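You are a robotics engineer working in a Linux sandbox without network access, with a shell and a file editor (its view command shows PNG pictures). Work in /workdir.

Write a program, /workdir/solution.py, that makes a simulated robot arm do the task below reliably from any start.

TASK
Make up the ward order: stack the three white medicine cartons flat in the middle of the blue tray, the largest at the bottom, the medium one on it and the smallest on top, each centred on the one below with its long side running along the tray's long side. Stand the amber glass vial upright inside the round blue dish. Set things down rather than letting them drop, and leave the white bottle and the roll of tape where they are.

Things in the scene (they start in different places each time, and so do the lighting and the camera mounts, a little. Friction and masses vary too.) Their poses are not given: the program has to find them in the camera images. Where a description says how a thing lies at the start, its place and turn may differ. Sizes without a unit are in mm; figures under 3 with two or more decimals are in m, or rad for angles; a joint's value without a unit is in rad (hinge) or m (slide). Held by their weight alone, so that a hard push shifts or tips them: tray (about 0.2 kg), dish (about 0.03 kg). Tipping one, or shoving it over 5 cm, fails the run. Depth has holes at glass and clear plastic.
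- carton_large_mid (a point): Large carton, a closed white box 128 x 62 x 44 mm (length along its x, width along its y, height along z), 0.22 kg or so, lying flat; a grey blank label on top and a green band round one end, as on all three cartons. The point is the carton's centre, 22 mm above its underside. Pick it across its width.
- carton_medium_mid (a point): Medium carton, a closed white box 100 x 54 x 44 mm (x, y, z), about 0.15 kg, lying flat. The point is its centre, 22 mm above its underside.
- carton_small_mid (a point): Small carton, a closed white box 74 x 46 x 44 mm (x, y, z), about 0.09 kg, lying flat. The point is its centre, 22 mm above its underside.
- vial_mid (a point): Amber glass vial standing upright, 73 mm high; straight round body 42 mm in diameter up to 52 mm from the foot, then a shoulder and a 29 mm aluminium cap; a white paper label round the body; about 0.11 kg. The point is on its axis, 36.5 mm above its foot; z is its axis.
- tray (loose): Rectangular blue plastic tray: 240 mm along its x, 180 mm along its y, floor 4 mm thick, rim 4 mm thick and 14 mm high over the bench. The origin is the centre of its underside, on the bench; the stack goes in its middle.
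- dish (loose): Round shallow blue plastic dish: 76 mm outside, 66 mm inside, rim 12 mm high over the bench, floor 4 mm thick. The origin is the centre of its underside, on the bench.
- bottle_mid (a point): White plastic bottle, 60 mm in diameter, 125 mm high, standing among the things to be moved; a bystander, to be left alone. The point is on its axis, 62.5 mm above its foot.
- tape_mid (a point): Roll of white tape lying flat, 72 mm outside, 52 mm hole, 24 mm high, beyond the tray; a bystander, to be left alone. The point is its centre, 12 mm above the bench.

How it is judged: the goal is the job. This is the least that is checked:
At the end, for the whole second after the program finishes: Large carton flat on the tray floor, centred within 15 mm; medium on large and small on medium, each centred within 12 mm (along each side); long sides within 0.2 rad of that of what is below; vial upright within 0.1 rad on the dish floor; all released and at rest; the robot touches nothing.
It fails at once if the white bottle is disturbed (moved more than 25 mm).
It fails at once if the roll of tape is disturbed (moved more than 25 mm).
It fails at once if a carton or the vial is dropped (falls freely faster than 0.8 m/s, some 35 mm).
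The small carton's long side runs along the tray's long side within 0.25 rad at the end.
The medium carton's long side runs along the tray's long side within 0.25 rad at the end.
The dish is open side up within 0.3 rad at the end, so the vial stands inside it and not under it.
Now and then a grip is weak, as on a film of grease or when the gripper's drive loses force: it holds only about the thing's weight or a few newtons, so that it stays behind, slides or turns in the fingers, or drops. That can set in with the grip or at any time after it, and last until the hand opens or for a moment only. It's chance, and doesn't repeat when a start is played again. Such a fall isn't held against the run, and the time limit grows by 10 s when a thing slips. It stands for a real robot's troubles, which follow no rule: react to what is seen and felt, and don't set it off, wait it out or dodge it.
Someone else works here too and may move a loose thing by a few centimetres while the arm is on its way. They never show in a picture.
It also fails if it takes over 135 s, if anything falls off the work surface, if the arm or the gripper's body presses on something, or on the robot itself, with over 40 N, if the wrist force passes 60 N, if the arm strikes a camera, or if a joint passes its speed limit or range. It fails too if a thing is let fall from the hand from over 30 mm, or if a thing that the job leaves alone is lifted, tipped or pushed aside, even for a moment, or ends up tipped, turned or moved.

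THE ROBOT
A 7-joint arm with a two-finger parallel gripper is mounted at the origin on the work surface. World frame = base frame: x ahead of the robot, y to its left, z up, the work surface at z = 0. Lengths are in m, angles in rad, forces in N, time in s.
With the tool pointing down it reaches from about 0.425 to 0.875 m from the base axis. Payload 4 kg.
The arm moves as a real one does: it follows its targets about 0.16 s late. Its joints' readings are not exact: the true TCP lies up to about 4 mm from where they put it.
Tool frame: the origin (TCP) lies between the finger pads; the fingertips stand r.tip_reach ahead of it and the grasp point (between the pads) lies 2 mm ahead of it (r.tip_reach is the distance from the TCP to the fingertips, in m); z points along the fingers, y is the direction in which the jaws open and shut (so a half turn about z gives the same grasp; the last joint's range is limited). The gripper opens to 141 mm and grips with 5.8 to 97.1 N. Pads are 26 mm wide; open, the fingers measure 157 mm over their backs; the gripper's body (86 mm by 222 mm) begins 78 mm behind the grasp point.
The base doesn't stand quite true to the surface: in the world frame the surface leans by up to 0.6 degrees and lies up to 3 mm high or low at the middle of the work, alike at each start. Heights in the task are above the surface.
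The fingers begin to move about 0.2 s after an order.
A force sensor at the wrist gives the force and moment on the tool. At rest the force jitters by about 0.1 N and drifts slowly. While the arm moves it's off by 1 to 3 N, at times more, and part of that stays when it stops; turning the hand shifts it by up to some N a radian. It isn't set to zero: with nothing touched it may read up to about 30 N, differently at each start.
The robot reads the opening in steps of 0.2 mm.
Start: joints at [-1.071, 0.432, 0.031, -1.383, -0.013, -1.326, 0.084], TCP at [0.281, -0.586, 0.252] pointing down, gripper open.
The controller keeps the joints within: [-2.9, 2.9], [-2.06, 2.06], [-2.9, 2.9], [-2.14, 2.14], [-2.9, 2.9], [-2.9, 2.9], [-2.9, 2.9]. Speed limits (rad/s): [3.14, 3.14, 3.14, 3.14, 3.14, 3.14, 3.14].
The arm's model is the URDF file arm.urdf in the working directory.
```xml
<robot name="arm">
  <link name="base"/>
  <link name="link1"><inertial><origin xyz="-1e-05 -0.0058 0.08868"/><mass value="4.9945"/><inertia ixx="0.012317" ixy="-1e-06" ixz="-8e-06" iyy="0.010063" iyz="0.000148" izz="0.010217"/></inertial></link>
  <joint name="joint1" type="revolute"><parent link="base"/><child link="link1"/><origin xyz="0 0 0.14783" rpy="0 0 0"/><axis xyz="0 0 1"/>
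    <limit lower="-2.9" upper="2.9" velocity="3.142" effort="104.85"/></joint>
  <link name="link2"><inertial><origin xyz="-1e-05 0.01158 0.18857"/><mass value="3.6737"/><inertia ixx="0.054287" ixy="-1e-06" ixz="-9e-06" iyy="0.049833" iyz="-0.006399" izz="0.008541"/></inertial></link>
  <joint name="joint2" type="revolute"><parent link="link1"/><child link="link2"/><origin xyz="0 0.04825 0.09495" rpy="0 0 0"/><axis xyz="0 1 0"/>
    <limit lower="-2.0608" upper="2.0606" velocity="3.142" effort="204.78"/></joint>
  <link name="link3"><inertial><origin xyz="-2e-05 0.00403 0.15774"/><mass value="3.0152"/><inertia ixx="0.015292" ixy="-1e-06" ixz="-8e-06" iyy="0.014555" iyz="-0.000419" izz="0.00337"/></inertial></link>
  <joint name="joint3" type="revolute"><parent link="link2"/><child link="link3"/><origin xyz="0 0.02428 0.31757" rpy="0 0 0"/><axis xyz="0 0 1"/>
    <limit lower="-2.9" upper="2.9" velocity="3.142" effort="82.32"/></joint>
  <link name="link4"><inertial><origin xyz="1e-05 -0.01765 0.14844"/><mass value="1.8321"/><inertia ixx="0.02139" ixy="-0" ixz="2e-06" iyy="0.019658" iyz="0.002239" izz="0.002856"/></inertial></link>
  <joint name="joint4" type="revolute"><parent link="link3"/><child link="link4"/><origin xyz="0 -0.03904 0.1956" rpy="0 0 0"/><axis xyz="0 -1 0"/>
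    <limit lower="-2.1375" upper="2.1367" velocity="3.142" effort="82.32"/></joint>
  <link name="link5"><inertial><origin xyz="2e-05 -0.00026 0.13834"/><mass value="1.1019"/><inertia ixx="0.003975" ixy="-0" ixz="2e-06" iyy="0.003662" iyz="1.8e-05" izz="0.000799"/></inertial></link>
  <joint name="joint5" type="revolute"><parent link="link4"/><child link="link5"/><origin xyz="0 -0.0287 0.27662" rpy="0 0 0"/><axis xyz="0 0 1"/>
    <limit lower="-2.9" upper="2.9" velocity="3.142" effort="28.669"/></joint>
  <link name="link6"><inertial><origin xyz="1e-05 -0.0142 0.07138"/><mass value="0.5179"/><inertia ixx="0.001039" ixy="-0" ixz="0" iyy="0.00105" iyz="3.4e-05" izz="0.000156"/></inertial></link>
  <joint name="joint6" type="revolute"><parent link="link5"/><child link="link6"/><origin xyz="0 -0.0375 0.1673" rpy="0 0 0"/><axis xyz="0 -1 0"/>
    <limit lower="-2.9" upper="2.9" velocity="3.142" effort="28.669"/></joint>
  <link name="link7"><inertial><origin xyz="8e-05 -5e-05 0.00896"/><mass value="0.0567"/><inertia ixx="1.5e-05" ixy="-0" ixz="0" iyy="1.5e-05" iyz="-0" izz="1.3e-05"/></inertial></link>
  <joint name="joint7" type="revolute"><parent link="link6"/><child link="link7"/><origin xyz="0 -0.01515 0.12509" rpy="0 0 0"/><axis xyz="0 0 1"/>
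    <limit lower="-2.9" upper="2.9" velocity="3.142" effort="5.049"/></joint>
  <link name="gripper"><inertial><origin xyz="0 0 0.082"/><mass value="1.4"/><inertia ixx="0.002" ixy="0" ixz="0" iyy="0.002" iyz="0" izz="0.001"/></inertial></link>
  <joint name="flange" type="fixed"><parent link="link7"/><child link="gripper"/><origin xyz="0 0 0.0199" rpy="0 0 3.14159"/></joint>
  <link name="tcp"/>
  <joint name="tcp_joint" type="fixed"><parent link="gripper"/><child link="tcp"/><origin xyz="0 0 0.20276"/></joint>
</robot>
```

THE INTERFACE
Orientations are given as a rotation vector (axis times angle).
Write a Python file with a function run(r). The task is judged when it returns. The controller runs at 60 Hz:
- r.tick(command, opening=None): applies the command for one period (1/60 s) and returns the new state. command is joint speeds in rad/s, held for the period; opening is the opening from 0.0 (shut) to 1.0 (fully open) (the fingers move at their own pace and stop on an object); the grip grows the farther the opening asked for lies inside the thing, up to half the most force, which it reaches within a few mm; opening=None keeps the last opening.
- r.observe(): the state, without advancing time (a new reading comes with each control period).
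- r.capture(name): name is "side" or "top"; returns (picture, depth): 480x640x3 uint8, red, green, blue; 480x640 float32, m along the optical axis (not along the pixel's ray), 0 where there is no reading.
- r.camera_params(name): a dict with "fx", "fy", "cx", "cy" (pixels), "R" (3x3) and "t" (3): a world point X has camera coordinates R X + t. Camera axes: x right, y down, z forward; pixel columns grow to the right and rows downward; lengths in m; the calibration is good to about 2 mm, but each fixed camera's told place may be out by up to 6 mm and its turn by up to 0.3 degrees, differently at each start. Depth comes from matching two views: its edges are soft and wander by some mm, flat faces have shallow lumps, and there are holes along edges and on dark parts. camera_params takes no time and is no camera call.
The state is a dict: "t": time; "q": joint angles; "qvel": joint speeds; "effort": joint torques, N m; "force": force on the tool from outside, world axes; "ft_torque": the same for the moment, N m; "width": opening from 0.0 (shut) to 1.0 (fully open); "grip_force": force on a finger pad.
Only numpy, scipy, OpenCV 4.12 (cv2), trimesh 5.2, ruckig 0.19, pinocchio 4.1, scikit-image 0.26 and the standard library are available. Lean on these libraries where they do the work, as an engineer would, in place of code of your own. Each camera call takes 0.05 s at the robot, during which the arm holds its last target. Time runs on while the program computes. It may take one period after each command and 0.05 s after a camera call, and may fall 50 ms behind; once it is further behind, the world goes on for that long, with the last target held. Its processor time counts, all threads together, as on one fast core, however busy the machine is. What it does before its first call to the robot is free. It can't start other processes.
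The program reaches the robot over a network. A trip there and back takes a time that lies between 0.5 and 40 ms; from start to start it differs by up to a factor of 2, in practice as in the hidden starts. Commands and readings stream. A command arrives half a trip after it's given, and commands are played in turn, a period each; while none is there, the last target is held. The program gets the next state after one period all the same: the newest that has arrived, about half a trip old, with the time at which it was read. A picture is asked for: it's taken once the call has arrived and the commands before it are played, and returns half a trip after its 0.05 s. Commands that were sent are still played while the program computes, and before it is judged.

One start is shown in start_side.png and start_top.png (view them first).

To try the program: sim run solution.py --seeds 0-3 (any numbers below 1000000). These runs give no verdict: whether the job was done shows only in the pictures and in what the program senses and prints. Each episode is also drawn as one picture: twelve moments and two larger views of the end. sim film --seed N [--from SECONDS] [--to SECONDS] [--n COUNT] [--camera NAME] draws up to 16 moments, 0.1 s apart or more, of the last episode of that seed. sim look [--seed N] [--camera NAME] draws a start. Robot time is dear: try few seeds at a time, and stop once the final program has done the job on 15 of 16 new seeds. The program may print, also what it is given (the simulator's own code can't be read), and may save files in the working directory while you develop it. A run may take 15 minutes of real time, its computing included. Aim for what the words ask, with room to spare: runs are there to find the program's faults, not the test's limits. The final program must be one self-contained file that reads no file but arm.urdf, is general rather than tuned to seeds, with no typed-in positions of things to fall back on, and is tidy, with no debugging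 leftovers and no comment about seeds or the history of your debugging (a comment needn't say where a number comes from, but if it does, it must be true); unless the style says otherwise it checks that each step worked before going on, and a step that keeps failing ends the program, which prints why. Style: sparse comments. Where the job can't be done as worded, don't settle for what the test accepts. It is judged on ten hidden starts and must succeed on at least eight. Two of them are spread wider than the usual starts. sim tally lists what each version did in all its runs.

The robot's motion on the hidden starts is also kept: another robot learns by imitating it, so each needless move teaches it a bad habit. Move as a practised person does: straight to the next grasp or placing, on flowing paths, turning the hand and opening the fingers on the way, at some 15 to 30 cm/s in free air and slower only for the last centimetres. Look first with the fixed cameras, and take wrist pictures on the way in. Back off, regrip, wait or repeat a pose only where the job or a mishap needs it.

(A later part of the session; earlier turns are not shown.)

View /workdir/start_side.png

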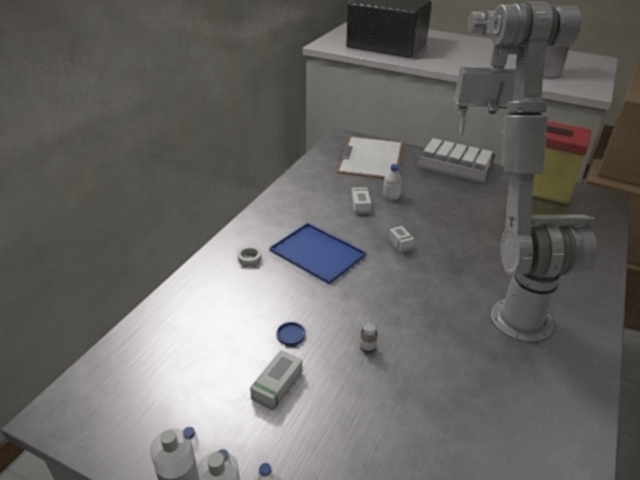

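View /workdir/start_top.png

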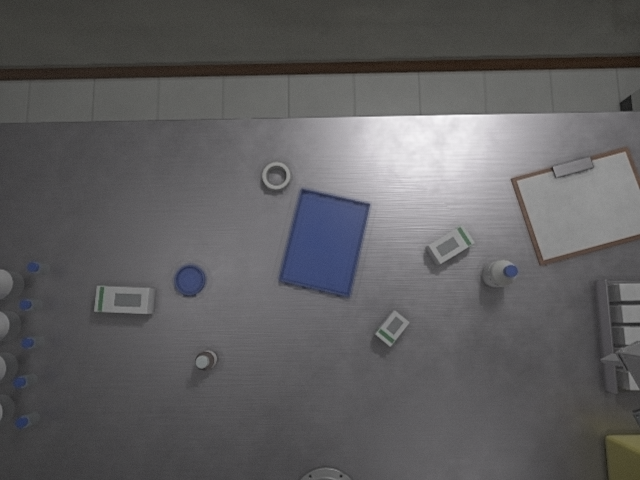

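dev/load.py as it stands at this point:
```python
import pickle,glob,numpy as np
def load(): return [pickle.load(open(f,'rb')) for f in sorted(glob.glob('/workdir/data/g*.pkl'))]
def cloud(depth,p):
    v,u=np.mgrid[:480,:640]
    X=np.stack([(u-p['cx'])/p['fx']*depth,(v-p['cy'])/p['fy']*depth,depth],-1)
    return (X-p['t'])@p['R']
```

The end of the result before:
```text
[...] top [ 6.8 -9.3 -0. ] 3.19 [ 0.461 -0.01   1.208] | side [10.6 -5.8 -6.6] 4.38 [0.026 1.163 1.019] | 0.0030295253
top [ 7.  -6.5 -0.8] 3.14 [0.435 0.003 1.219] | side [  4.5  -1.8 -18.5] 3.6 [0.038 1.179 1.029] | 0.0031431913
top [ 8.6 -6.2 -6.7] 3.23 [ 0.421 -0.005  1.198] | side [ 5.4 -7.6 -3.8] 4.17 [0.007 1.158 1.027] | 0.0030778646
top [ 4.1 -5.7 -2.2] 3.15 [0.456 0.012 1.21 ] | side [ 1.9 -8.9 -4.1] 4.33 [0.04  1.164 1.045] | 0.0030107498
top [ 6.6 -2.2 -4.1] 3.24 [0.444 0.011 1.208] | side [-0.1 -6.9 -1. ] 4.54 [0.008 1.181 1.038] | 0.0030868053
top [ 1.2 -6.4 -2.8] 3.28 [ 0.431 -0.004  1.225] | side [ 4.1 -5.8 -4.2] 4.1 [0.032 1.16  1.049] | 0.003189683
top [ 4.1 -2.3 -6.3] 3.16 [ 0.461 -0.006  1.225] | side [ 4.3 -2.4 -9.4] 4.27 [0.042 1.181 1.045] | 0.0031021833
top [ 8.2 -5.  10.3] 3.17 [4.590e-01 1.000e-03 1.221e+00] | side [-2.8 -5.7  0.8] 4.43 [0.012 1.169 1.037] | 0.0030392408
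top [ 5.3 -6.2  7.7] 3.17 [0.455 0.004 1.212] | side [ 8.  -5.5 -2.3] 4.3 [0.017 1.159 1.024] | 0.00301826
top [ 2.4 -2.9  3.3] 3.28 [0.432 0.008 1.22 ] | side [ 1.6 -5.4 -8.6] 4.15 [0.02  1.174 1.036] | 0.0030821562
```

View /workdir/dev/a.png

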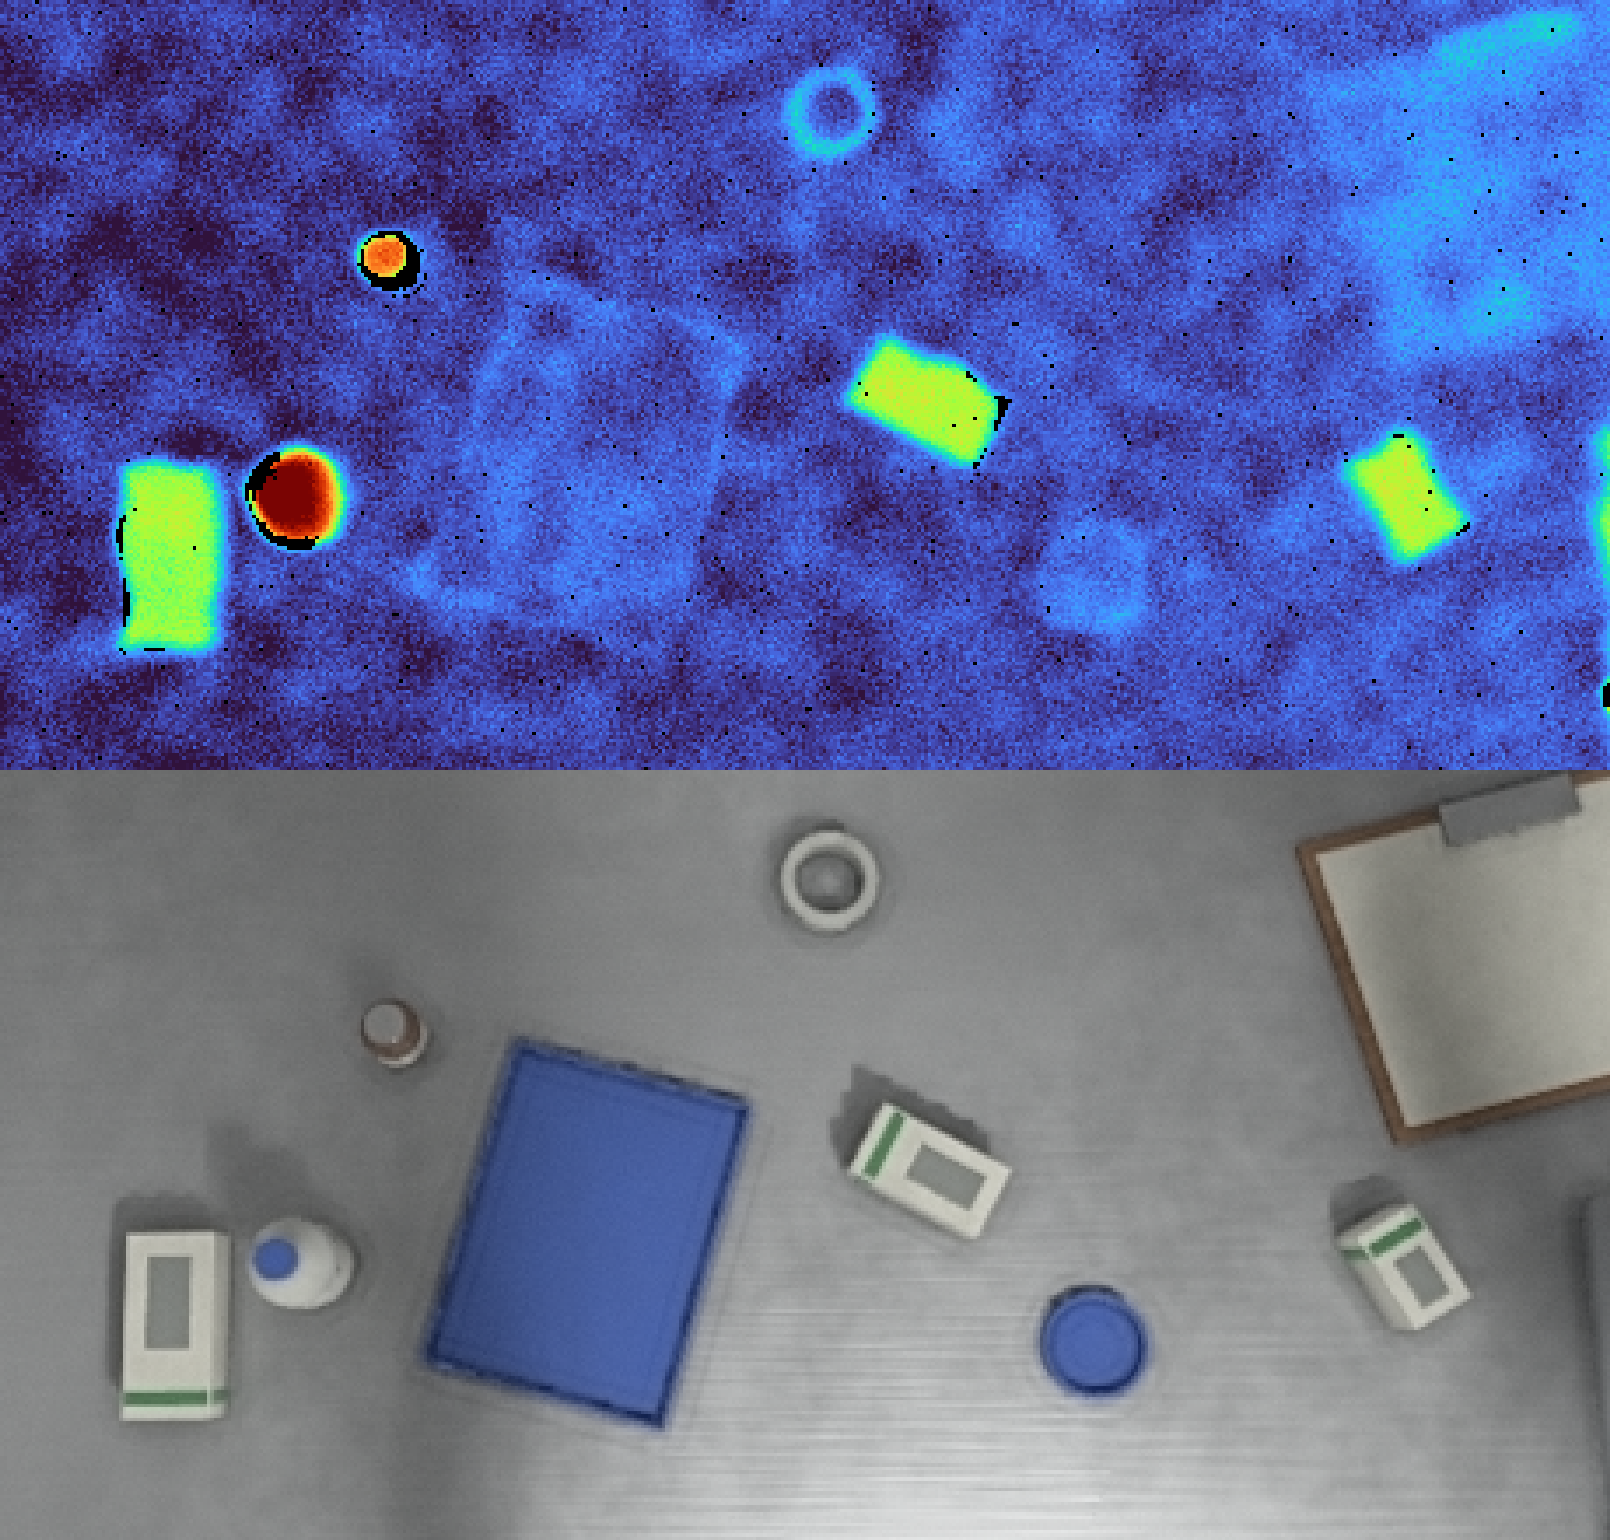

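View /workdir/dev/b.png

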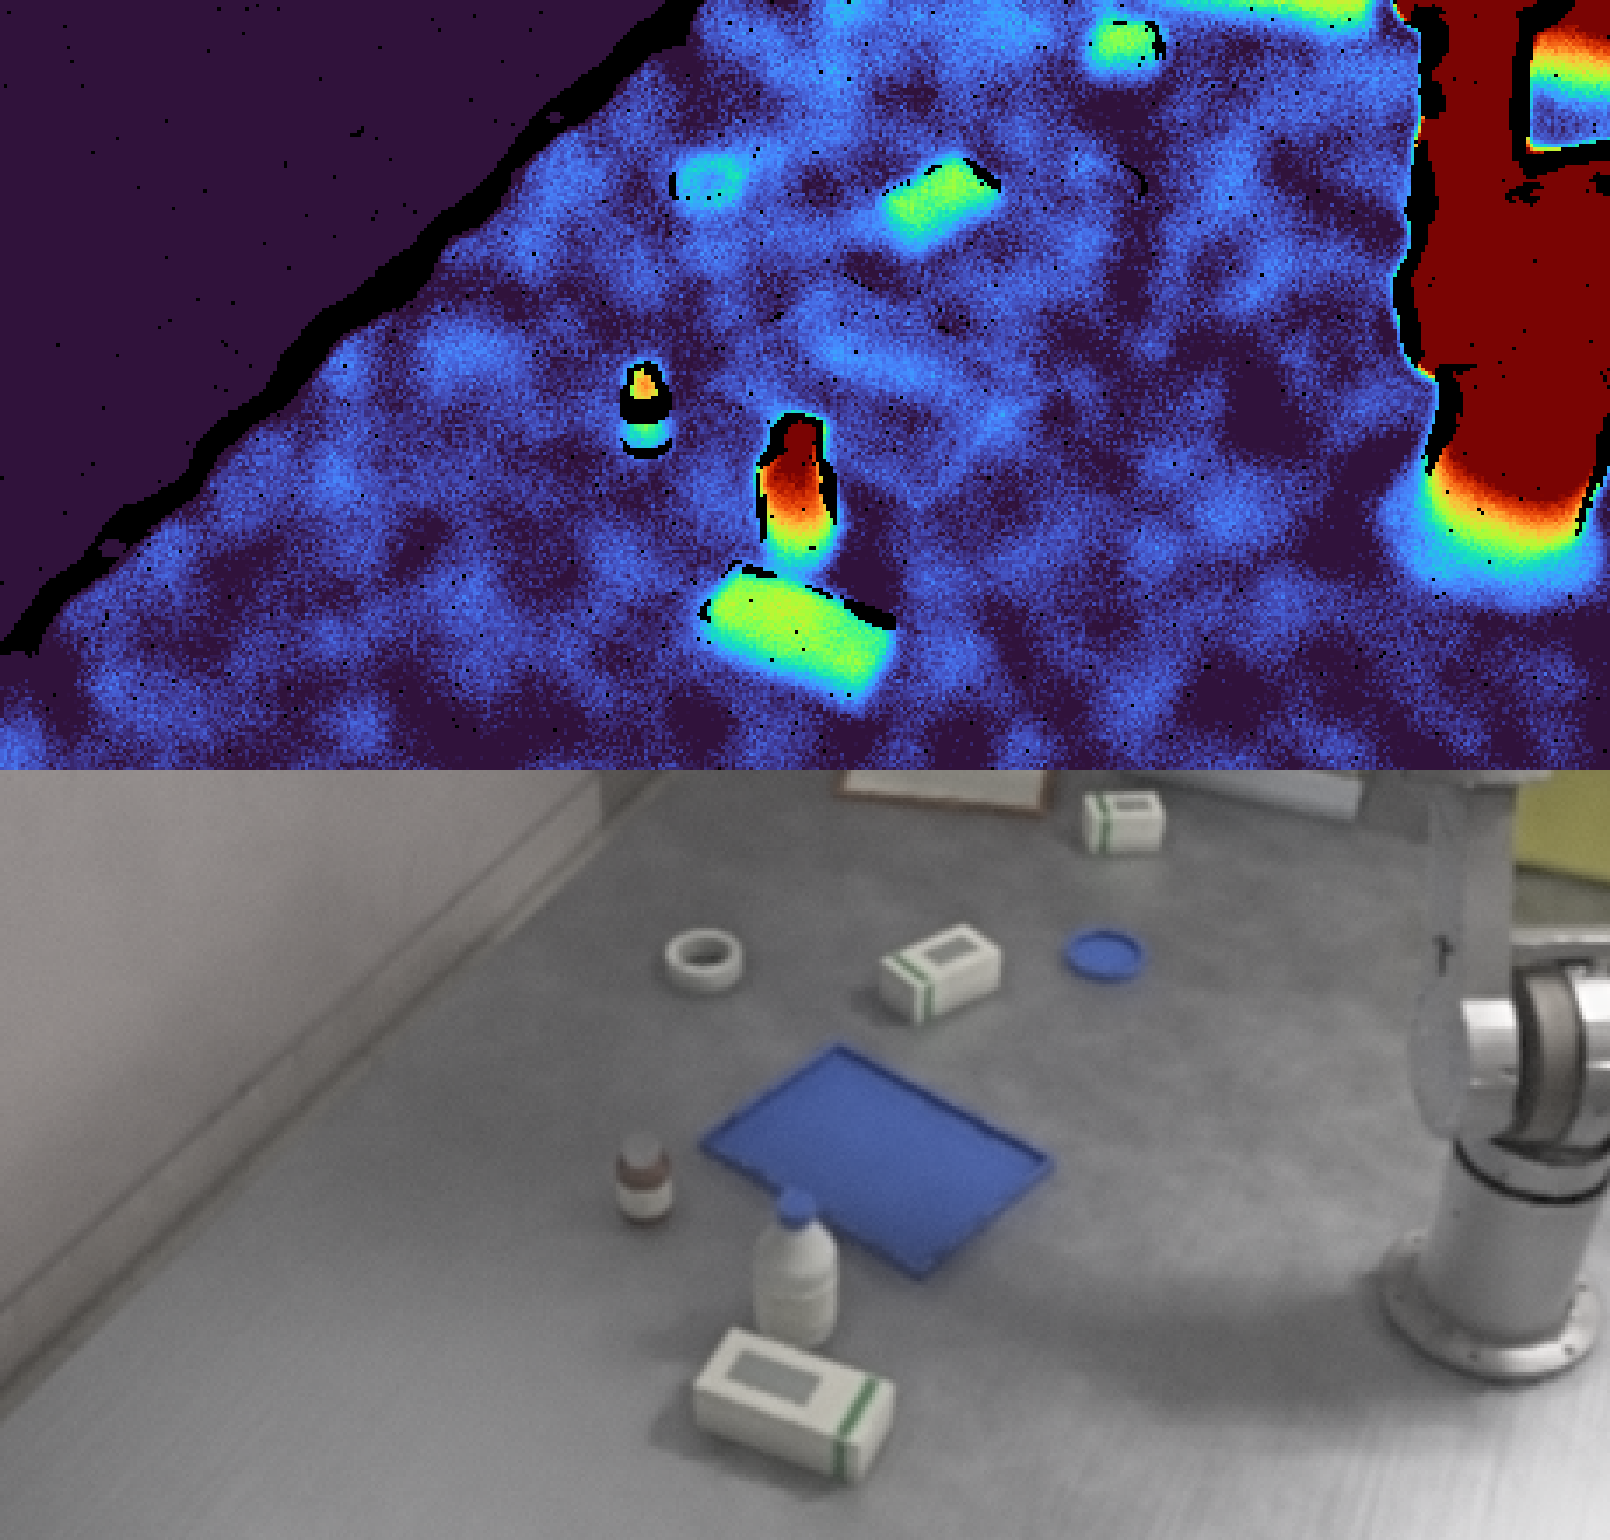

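```bash
cd /workdir/dev; cat > rect.py <<'E'
from load import *
import cv2
from scipy import ndimage as ni
D=load()
def surf(x,y): return .0046*(x-.55)-.0051*y
def proj(X,p):
    c=X@p['R'].T+p['t'];return np.stack([c[...,0]/c[...,2]*p['fx']+p['cx'],c[...,1]/c[...,2]*p['fy']+p['cy']],-1)
out={0:[],1:[],2:[]};poses=[]
for k,d in enumerate(D):
    rgb,dep=d['top'][0];p=d['top_p'];P=cloud(dep,p);h=P[...,2]-surf(P[...,0],P[...,1])
    w=(dep>0)&(P[...,0]>.25)&(P[...,0]<.85)&(abs(P[...,1])<.6);h-=np.median(h[w])
    m=ni.binary_opening(ni.binary_closing(w&(h>.03)&(h<.058)),iterations=3);lab,n=ni.label(m)
    for i in range(1,n+1):
        Q=P[lab==i][:,:2]
        (cx,cy),(a,b),an=cv2.minAreaRect(Q.astype('f4'));an=np.radians(an)
        if a<b:a,b,an=b,a,an+np.pi/2
        if b<.035:continue
        j=np.argmin(abs(np.array([.128,.1,.074])-a));print(k,j,np.round([cx,cy,np.hypot(cx,cy),a,b],3))
        u,v=np.meshgrid(np.arange(-80,80,.5)/1e3,np.arange(-45,45,.5)/1e3)
        X=np.stack([cx+u*np.cos(an)-v*np.sin(an),cy+u*np.sin(an)+v*np.cos(an),0*u+.044+surf(cx,cy)],-1)
        uv=proj(X,p).astype('f4');im=cv2.remap(rgb,uv,None,cv2.INTER_CUBIC)
        g=im[...,1].astype(float)-im[...,0]
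        if g[:,:160].max()>g[:,160:].max(): im=im[::-1,::-1]
        out[j].append(im)
cv2.imwrite('a.png',np.hstack([np.vstack(out[j][k:k+8]) for j in range(3) for k in(0,8) if len(out[j])>=k+8])[...,::-1])
E
python3 rect.py
cat > ident.py <<'E'
import numpy as np, pickle, pinocchio as pin
from scipy.spatial.transform import Rotation as Ro
M=pin.buildModelFromUrdf('arm.urdf');Dt=M.createData();F=M.getFrameId('tcp')
def fk(q):
    pin.framesForwardKinematics(M,Dt,q);return Dt.oMf[F].translation.copy(),Dt.oMf[F].rotation.copy()
def ik(q,p,R):
    for i in range(5):
        a,B=fk(q);J=pin.computeFrameJacobian(M,Dt,q,F,pin.LOCAL_WORLD_ALIGNED);J[:,2]=0
        q=q+np.linalg.pinv(J)@np.r_[p-a,pin.log3(R@B.T)]
    return q
def down(y): return Ro.from_euler('z',y).as_matrix()@np.diag([1.,-1,-1])
def run(r):
    s=r.observe();q=s['q'].copy();p,R=fk(q);print(p,R)
    log=[];pics=[]
    def tick(qn,o=None):
        nonlocal q
        s=r.tick((qn-q)*60,o);q=qn;log.append((dict(s),q.copy(),o));return s
    def go(p1,y,T,o=None):
        p0,R0=fk(q);w=pin.log3(down(y)@R0.T)
        for u in np.arange(1,int(T*60)+1)/int(T*60):
            u=u**3*(10-15*u+6*u*u);tick(ik(q,p0+u*(np.array(p1)-p0),pin.exp3(w*u)@R0),o)
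    def hold(T,o=None):
        for i in range(int(T*60)):s=tick(q,o)
        return s
    def shot():
        pics.append((r.observe(),r.capture('top'),r.capture('side')))
    y0=np.arctan2(R[1,0],R[0,0]);print(y0)
    shot()
    go([.55,-.35,.2],y0+.5,2);hold(.6);shot()
    hold(1,.5)
    go([.55,0,.15],y0+1.15,2);hold(.6);shot()
    go([.55,.35,.2],y0+1.15,2);hold(.6);shot()
    go([.55,.35,.2],y0+1.15+1.2,1.2);hold(.6);shot()
    qn=q.copy();qn[0]+=.01;tick(qn);hold(.7)
    qn=q.copy();qn[1]+=.01;tick(qn);hold(.7)
    hold(1.5,0);shot();hold(1.5,1)
    pickle.dump((log,pics,r.camera_params('top'),r.camera_params('side')),open('data/ident.pkl','wb'))
E
cd ..; sim run dev/ident.py --seeds 11
```

View /workdir/dev/a.png

```text
0 0 [0.528 0.194 0.563 0.433 0.067]
0 0 [ 0.521 -0.137  0.539  0.287  0.102]
0 0 [0.418 0.224 0.474 0.449 0.117]
1 0 [ 0.517 -0.187  0.55   0.412  0.101]
1 0 [0.427 0.282 0.512 0.551 0.067]
1 0 [0.428 0.208 0.476 0.387 0.133]
2 0 [ 0.446 -0.28   0.526  0.561  0.088]
2 0 [ 0.46  -0.212  0.507  0.424  0.084]
2 0 [0.436 0.213 0.485 0.418 0.076]
3 0 [0.52  0.188 0.553 0.369 0.066]
3 0 [ 0.457 -0.268  0.529  0.575  0.073]
3 0 [0.399 0.169 0.433 0.294 0.081]
4 0 [0.487 0.131 0.505 0.237 0.094]
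4 0 [ 0.437 -0.12   0.453  0.241  0.126]
4 0 [ 0.437 -0.221  0.49   0.472  0.069]
5 0 [ 0.571 -0.104  0.58   0.335  0.093]
5 0 [0.518 0.136 0.535 0.337 0.067]
5 0 [ 0.388 -0.149  0.416  0.273  0.097]
6 0 [ 0.583 -0.109  0.593  0.3    0.093]
6 0 [0.49  0.27  0.559 0.547 0.132]
6 0 [ 0.441 -0.167  0.472  0.311  0.051]
7 0 [0.6   0.104 0.609 0.375 0.1  ]
7 0 [0.506 0.24  0.56  0.48  0.115]
7 0 [0.446 0.181 0.481 0.348 0.077]
8 0 [ 0.524 -0.203  0.562  0.427  0.126]
8 0 [ 0.518 -0.106  0.528  0.273  0.052]
8 0 [0.418 0.289 0.508 0.581 0.1  ]
9 0 [0.566 0.148 0.585 0.348 0.047]
9 1 [0.47  0.445 0.647 0.105 0.066]
9 0 [0.47  0.151 0.493 0.258 0.106]
10 0 [0.499 0.264 0.565 0.503 0.129]
10 0 [0.504 0.134 0.522 0.276 0.056]
10 0 [ 0.488 -0.096  0.497  0.223  0.057]
11 0 [ 0.506 -0.117  0.519  0.254  0.092]
11 0 [ 0.463 -0.284  0.544  0.558  0.08 ]
11 0 [0.399 0.192 0.443 0.379 0.123]
12 0 [0.525 0.171 0.552 0.37  0.062]
12 0 [0.491 0.096 0.501 0.199 0.073]
12 0 [ 0.47  -0.285  0.55   0.554  0.077]
13 0 [ 0.505 -0.148  0.526  0.302  0.082]
13 0 [0.497 0.117 0.51  0.225 0.094]
13 0 [0.469 0.263 0.538 0.515 0.098]
14 0 [0.553 0.147 0.572 0.341 0.066]
14 0 [0.502 0.232 0.553 0.449 0.124]
14 1 [ 0.559 -0.355  0.662  0.1    0.054]
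15 0 [0.534 0.172 0.561 0.373 0.104]
15 0 [ 0.504 -0.106  0.515  0.237  0.13 ]
15 0 [ 0.418 -0.168  0.451  0.349  0.055]
seed 11: ran (16.94 s)
  peaks (forces smoothed over 0.04 s; joint_speed as a share of its limit): {'wrist_N': 1.79, 'joint_speed': 0.57}
  printed:
    [ 0.28229125 -0.58662423  0.25224324] [[ 0.43202902 -0.90185627  0.00249055]
     [-0.90185706 -0.43203279 -0.00122678]
     [ 0.00218238 -0.00171612 -0.99999615]]
    -1.1240538007762535
seed 11 drawn, picture: /workdir/pics/film_17_11.png
1 run
```

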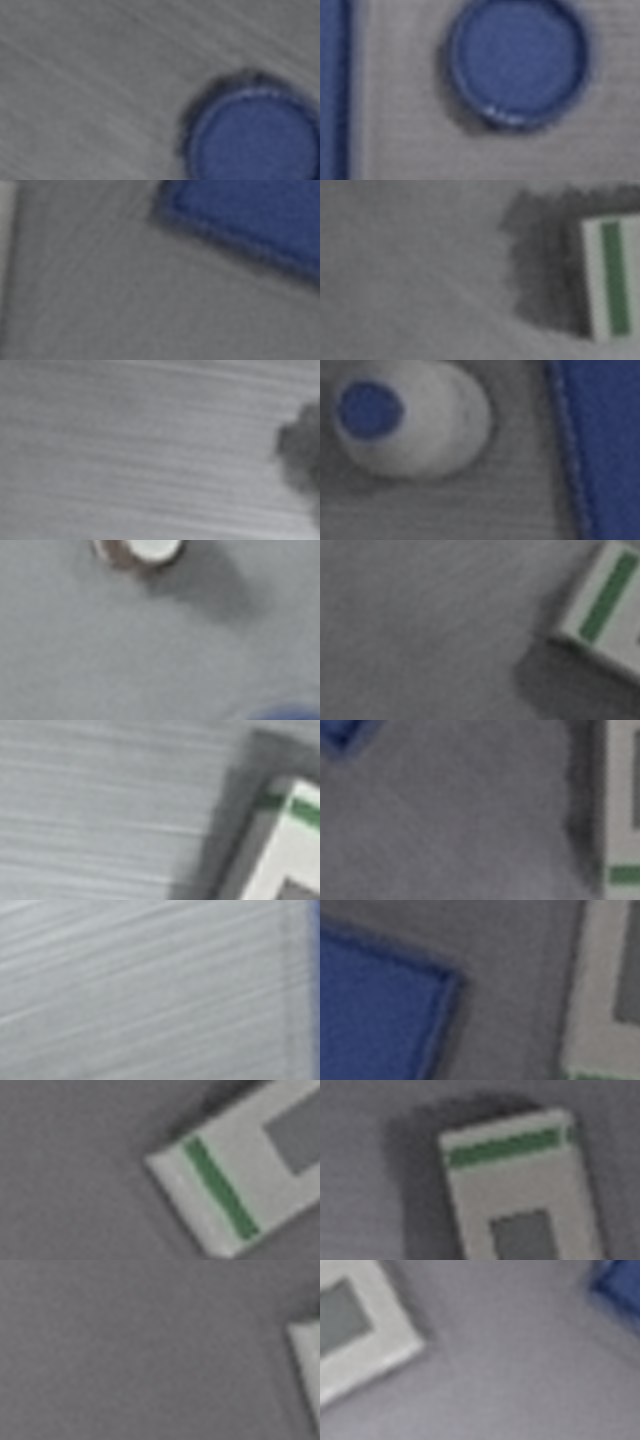

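```bash
cd /workdir/dev; sed -i 's/Q=P\[lab==i\]/Q=P[(lab==i)\&w]/; s/;print(k,j.*//; s/if b<.035:continue/if b<.04 or a<.065:continue/' rect.py; python3 rect.py
cat > an.py <<'E'
import pickle,numpy as np,cv2
np.set_printoptions(precision=4,suppress=True,linewidth=200)
log,pics,pt,ps=pickle.load(open('../data/ident.pkl','rb'))
t=np.array([l[0]['t'] for l in log]);q=np.array([l[0]['q'] for l in log]);c=np.array([l[1] for l in log])
w=np.array([l[0]['width'] for l in log]);g=np.array([l[0]['grip_force'] for l in log]);f=np.array([l[0]['force'] for l in log])
print('lag',(c-q)[[0,40,60,80,120,130,140,155,370]]);print('vel',np.diff(c,axis=0)[[40,60,80]]*60)
print(t[:5],t[153:160]);print('w',w[156:200]*141)
n=len(log)-180-86
print((q[n:n+30,0]-q[n,0])*100);print((q[n+43:n+73,1]-q[n+43,1])*100)
print(w[-180:-90]*141,g[-180:-90],w[-90:]*141)
print(f[::20])
cv2.imwrite('b.png',np.vstack([np.hstack([p[k][0][...,::-1] for p in pics[a:a+3]]) for k,a in((1,1),(2,1),(2,3))]))
E
python3 an.py
```

View /workdir/dev/a.png

View /workdir/dev/b.png

```text
lag [[ 0.      0.0001 -0.     -0.0001  0.      0.     -0.    ]
 [ 0.0522 -0.0092  0.0032 -0.0268  0.0009  0.0186  0.0075]
 [ 0.0765  0.0013  0.0031 -0.0168  0.0003  0.0191  0.0119]
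 [ 0.0635  0.0212  0.0031  0.006  -0.0011  0.0103  0.0092]
 [ 0.0003  0.0026  0.003   0.0022 -0.      0.0025  0.0019]
 [-0.0008  0.0006  0.0033  0.0004  0.0002  0.0025  0.0017]
 [-0.0001  0.0001  0.0036 -0.      0.0002  0.0026  0.0017]
 [ 0.0019  0.      0.0036 -0.0001  0.0002  0.0025  0.0015]
 [ 0.0039  0.0003  0.0037 -0.0002 -0.0001  0.0025  0.0015]]
vel [[ 0.4316 -0.0547  0.     -0.1754 -0.0002  0.1191  0.05  ]
 [ 0.5341  0.0417  0.     -0.0547 -0.0033  0.0941  0.0677]
 [ 0.3906  0.1082  0.      0.0749 -0.0046  0.0314  0.035 ]]
[0.1167 0.1333 0.15   0.1667 0.1833] [2.6667 2.6833 2.7    2.8167 2.8333 2.85   2.8667]
w [141.0963 141.0963 141.0963 141.0963 141.0963 141.0963 141.0963 141.0963 141.0963 141.0963 141.0963 141.0963 140.4461 139.3624 137.8453 136.1114 134.1607 132.2101 130.0427 127.8753 125.4912 123.3238
 120.9397 118.5556 116.1715 114.0041 111.62   109.2359 106.8518 104.4676 102.0835  99.6994  97.3153  94.9312  92.5471  90.1629  87.7788  85.3947  83.0106  80.6265  78.2424  76.075   74.3411  73.2574]
[0.     0.0023 0.0081 0.0394 0.0953 0.1716 0.2735 0.3784 0.4961 0.6035 0.7099 0.8072 0.9028 0.9922 1.0764 1.1516 1.2261 1.2907 1.3579 1.411  1.4639 1.499  1.5071 1.501  1.4769 1.4428 1.392  1.3527
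 1.3021 1.2541]
[0.     0.0007 0.0083 0.0461 0.1226 0.2255 0.3498 0.4759 0.5801 0.6644 0.7321 0.7863 0.8344 0.8714 0.9045 0.9329 0.9543 0.9659 0.9787 0.9852 0.9934 0.9952 0.9957 0.9994 1.0026 0.9971 0.9974 0.9969
 0.9945 0.9989]
[70.4398 70.4398 70.4398 70.4398 70.4398 70.4398 70.4398 70.4398 70.4398 70.4398 70.4398 70.4398 70.0063 68.9226 67.4055 65.6716 63.7209 61.7703 59.6029 57.2188 55.0514 52.6673 50.4999 48.1158
 45.7317 43.3476 40.9635 38.5793 36.412  34.0278 31.6437 29.2596 26.8755 24.4914 22.1073 19.7231 17.339  14.9549 12.5708 10.1867  7.8026  5.6352  3.9013  2.8176  1.9506  1.3004  0.867   0.6502
  0.4335  0.4335  0.4335  0.4335  0.4335  0.4335  0.4335  0.4335  0.4335  0.4335  0.4335  0.4335  0.4335  0.4335  0.4335  0.4335  0.4335  0.4335  0.4335  0.4335  0.4335  0.4335  0.4335  0.4335
  0.4335  0.4335  0.4335  0.4335  0.4335  0.4335  0.4335  0.4335  0.4335  0.4335  0.4335  0.4335  0.4335  0.4335  0.4335  0.4335  0.4335  0.4335] [0. 0. 0. 0. 0. 0. 0. 0. 0. 0. 0. 0. 0. 0. 0. 0. 0. 0. 0. 0. 0. 0. 0. 0. 0. 0. 0. 0. 0. 0. 0. 0. 0. 0. 0. 0. 0. 0. 0. 0. 0. 0. 0. 0. 0. 0. 0. 0. 0. 0. 0. 0. 0. 0. 0. 0. 0. 0. 0. 0. 0. 0. 0. 0. 0. 0.
 0. 0. 0. 0. 0. 0. 0. 0. 0. 0. 0. 0. 0. 0. 0. 0. 0. 0. 0. 0. 0. 0. 0. 0.] [  0.4335   0.4335   0.4335   0.4335   0.4335   0.4335   0.4335   0.4335   0.4335   0.4335   0.4335   0.4335   1.0837   2.1674   3.4678   5.2017   7.1523   9.3197  11.4871  13.6545  15.8219  18.206
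  20.5901  22.7575  25.1416  27.5257  29.9098  32.2939  34.6781  37.0622  39.4463  41.8304  44.2145  46.5986  48.9827  51.1501  53.5342  55.9184  58.3025  60.6866  63.0707  65.4548  67.8389  70.2231
  72.6072  74.9913  77.3754  79.7595  82.1436  84.5278  86.9119  89.296   91.6801  94.0642  96.4483  98.8325 101.2166 103.6007 105.7681 108.1522 110.5363 112.9204 115.3045 117.6886 120.0728 122.4569
 124.841  127.2251 129.6092 131.9933 134.3775 136.3281 137.6285 138.7122 139.3624 139.7959 140.2294 140.4461 140.6629 140.6629 140.8796 140.8796 140.8796 140.8796 140.8796 140.8796 140.8796 140.8796
 140.8796 141.0963]
[[-4.0715  2.6996 -3.2356]
 [-4.3703  1.0181 -3.0309]
 [-3.2101  1.4398 -3.6205]
 [-6.0763  2.3225 -4.7149]
 [-2.9395  0.6533 -3.4964]
 [-2.6844  3.5321 -2.5683]
 [-3.368   2.9096 -2.8887]
 [-3.5179  2.4687 -2.5995]
 [-3.4601  2.4157 -2.7332]
 [-3.876   2.3695 -3.0041]
 [-4.0854  2.4012 -2.813 ]
 [-3.8071  2.6241 -3.077 ]
 [-4.291   2.1276 -3.4755]
 [-4.7992  2.299  -3.2296]
 [-3.0337  2.4574 -2.701 ]
 [-3.6969  3.4691 -4.3928]
 [-3.0754  4.4955 -2.8707]
 [-3.0945  2.2422 -3.0779]
 [-3.5376  2.9072 -2.8039]
 [-3.673   3.1101 -2.9175]
 [-2.8265  1.8997 -3.092 ]
 [-4.0655  1.6892 -4.7078]
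 [-3.5531  4.0182 -2.596 ]
 [-3.3074  3.6242 -2.4943]
 [-3.0571  2.7172 -3.3905]
 [-3.6321  3.1011 -3.2405]
 [-3.0581  1.3314 -3.0462]
 [-3.8102  3.0492 -2.9628]
 [-3.6117  3.5472 -3.0231]
 [-2.1168  3.4994 -2.0819]
 [-3.3423  3.853  -3.3578]
 [-3.4494  3.4697 -3.2301]
 [-2.7951  2.4505 -3.3458]
 [-3.6322  3.496  -3.4034]
 [-3.8231  3.8048 -2.9066]
 [-3.4279  4.0147 -3.0689]
 [-3.5694  3.5151 -2.8492]
 [-3.4198  3.557  -3.0628]
 [-3.2931  3.4735 -3.1602]
 [-3.3119  3.5626 -3.1032]
 [-3.4322  3.5208 -3.3509]
 [-3.3802  3.5224 -3.1606]
 [-3.4093  3.4648 -3.2602]
 [-3.3515  3.5891 -3.0886]
 [-3.3919  3.4355 -3.1702]
 [-3.3778  3.5548 -3.0685]]
```

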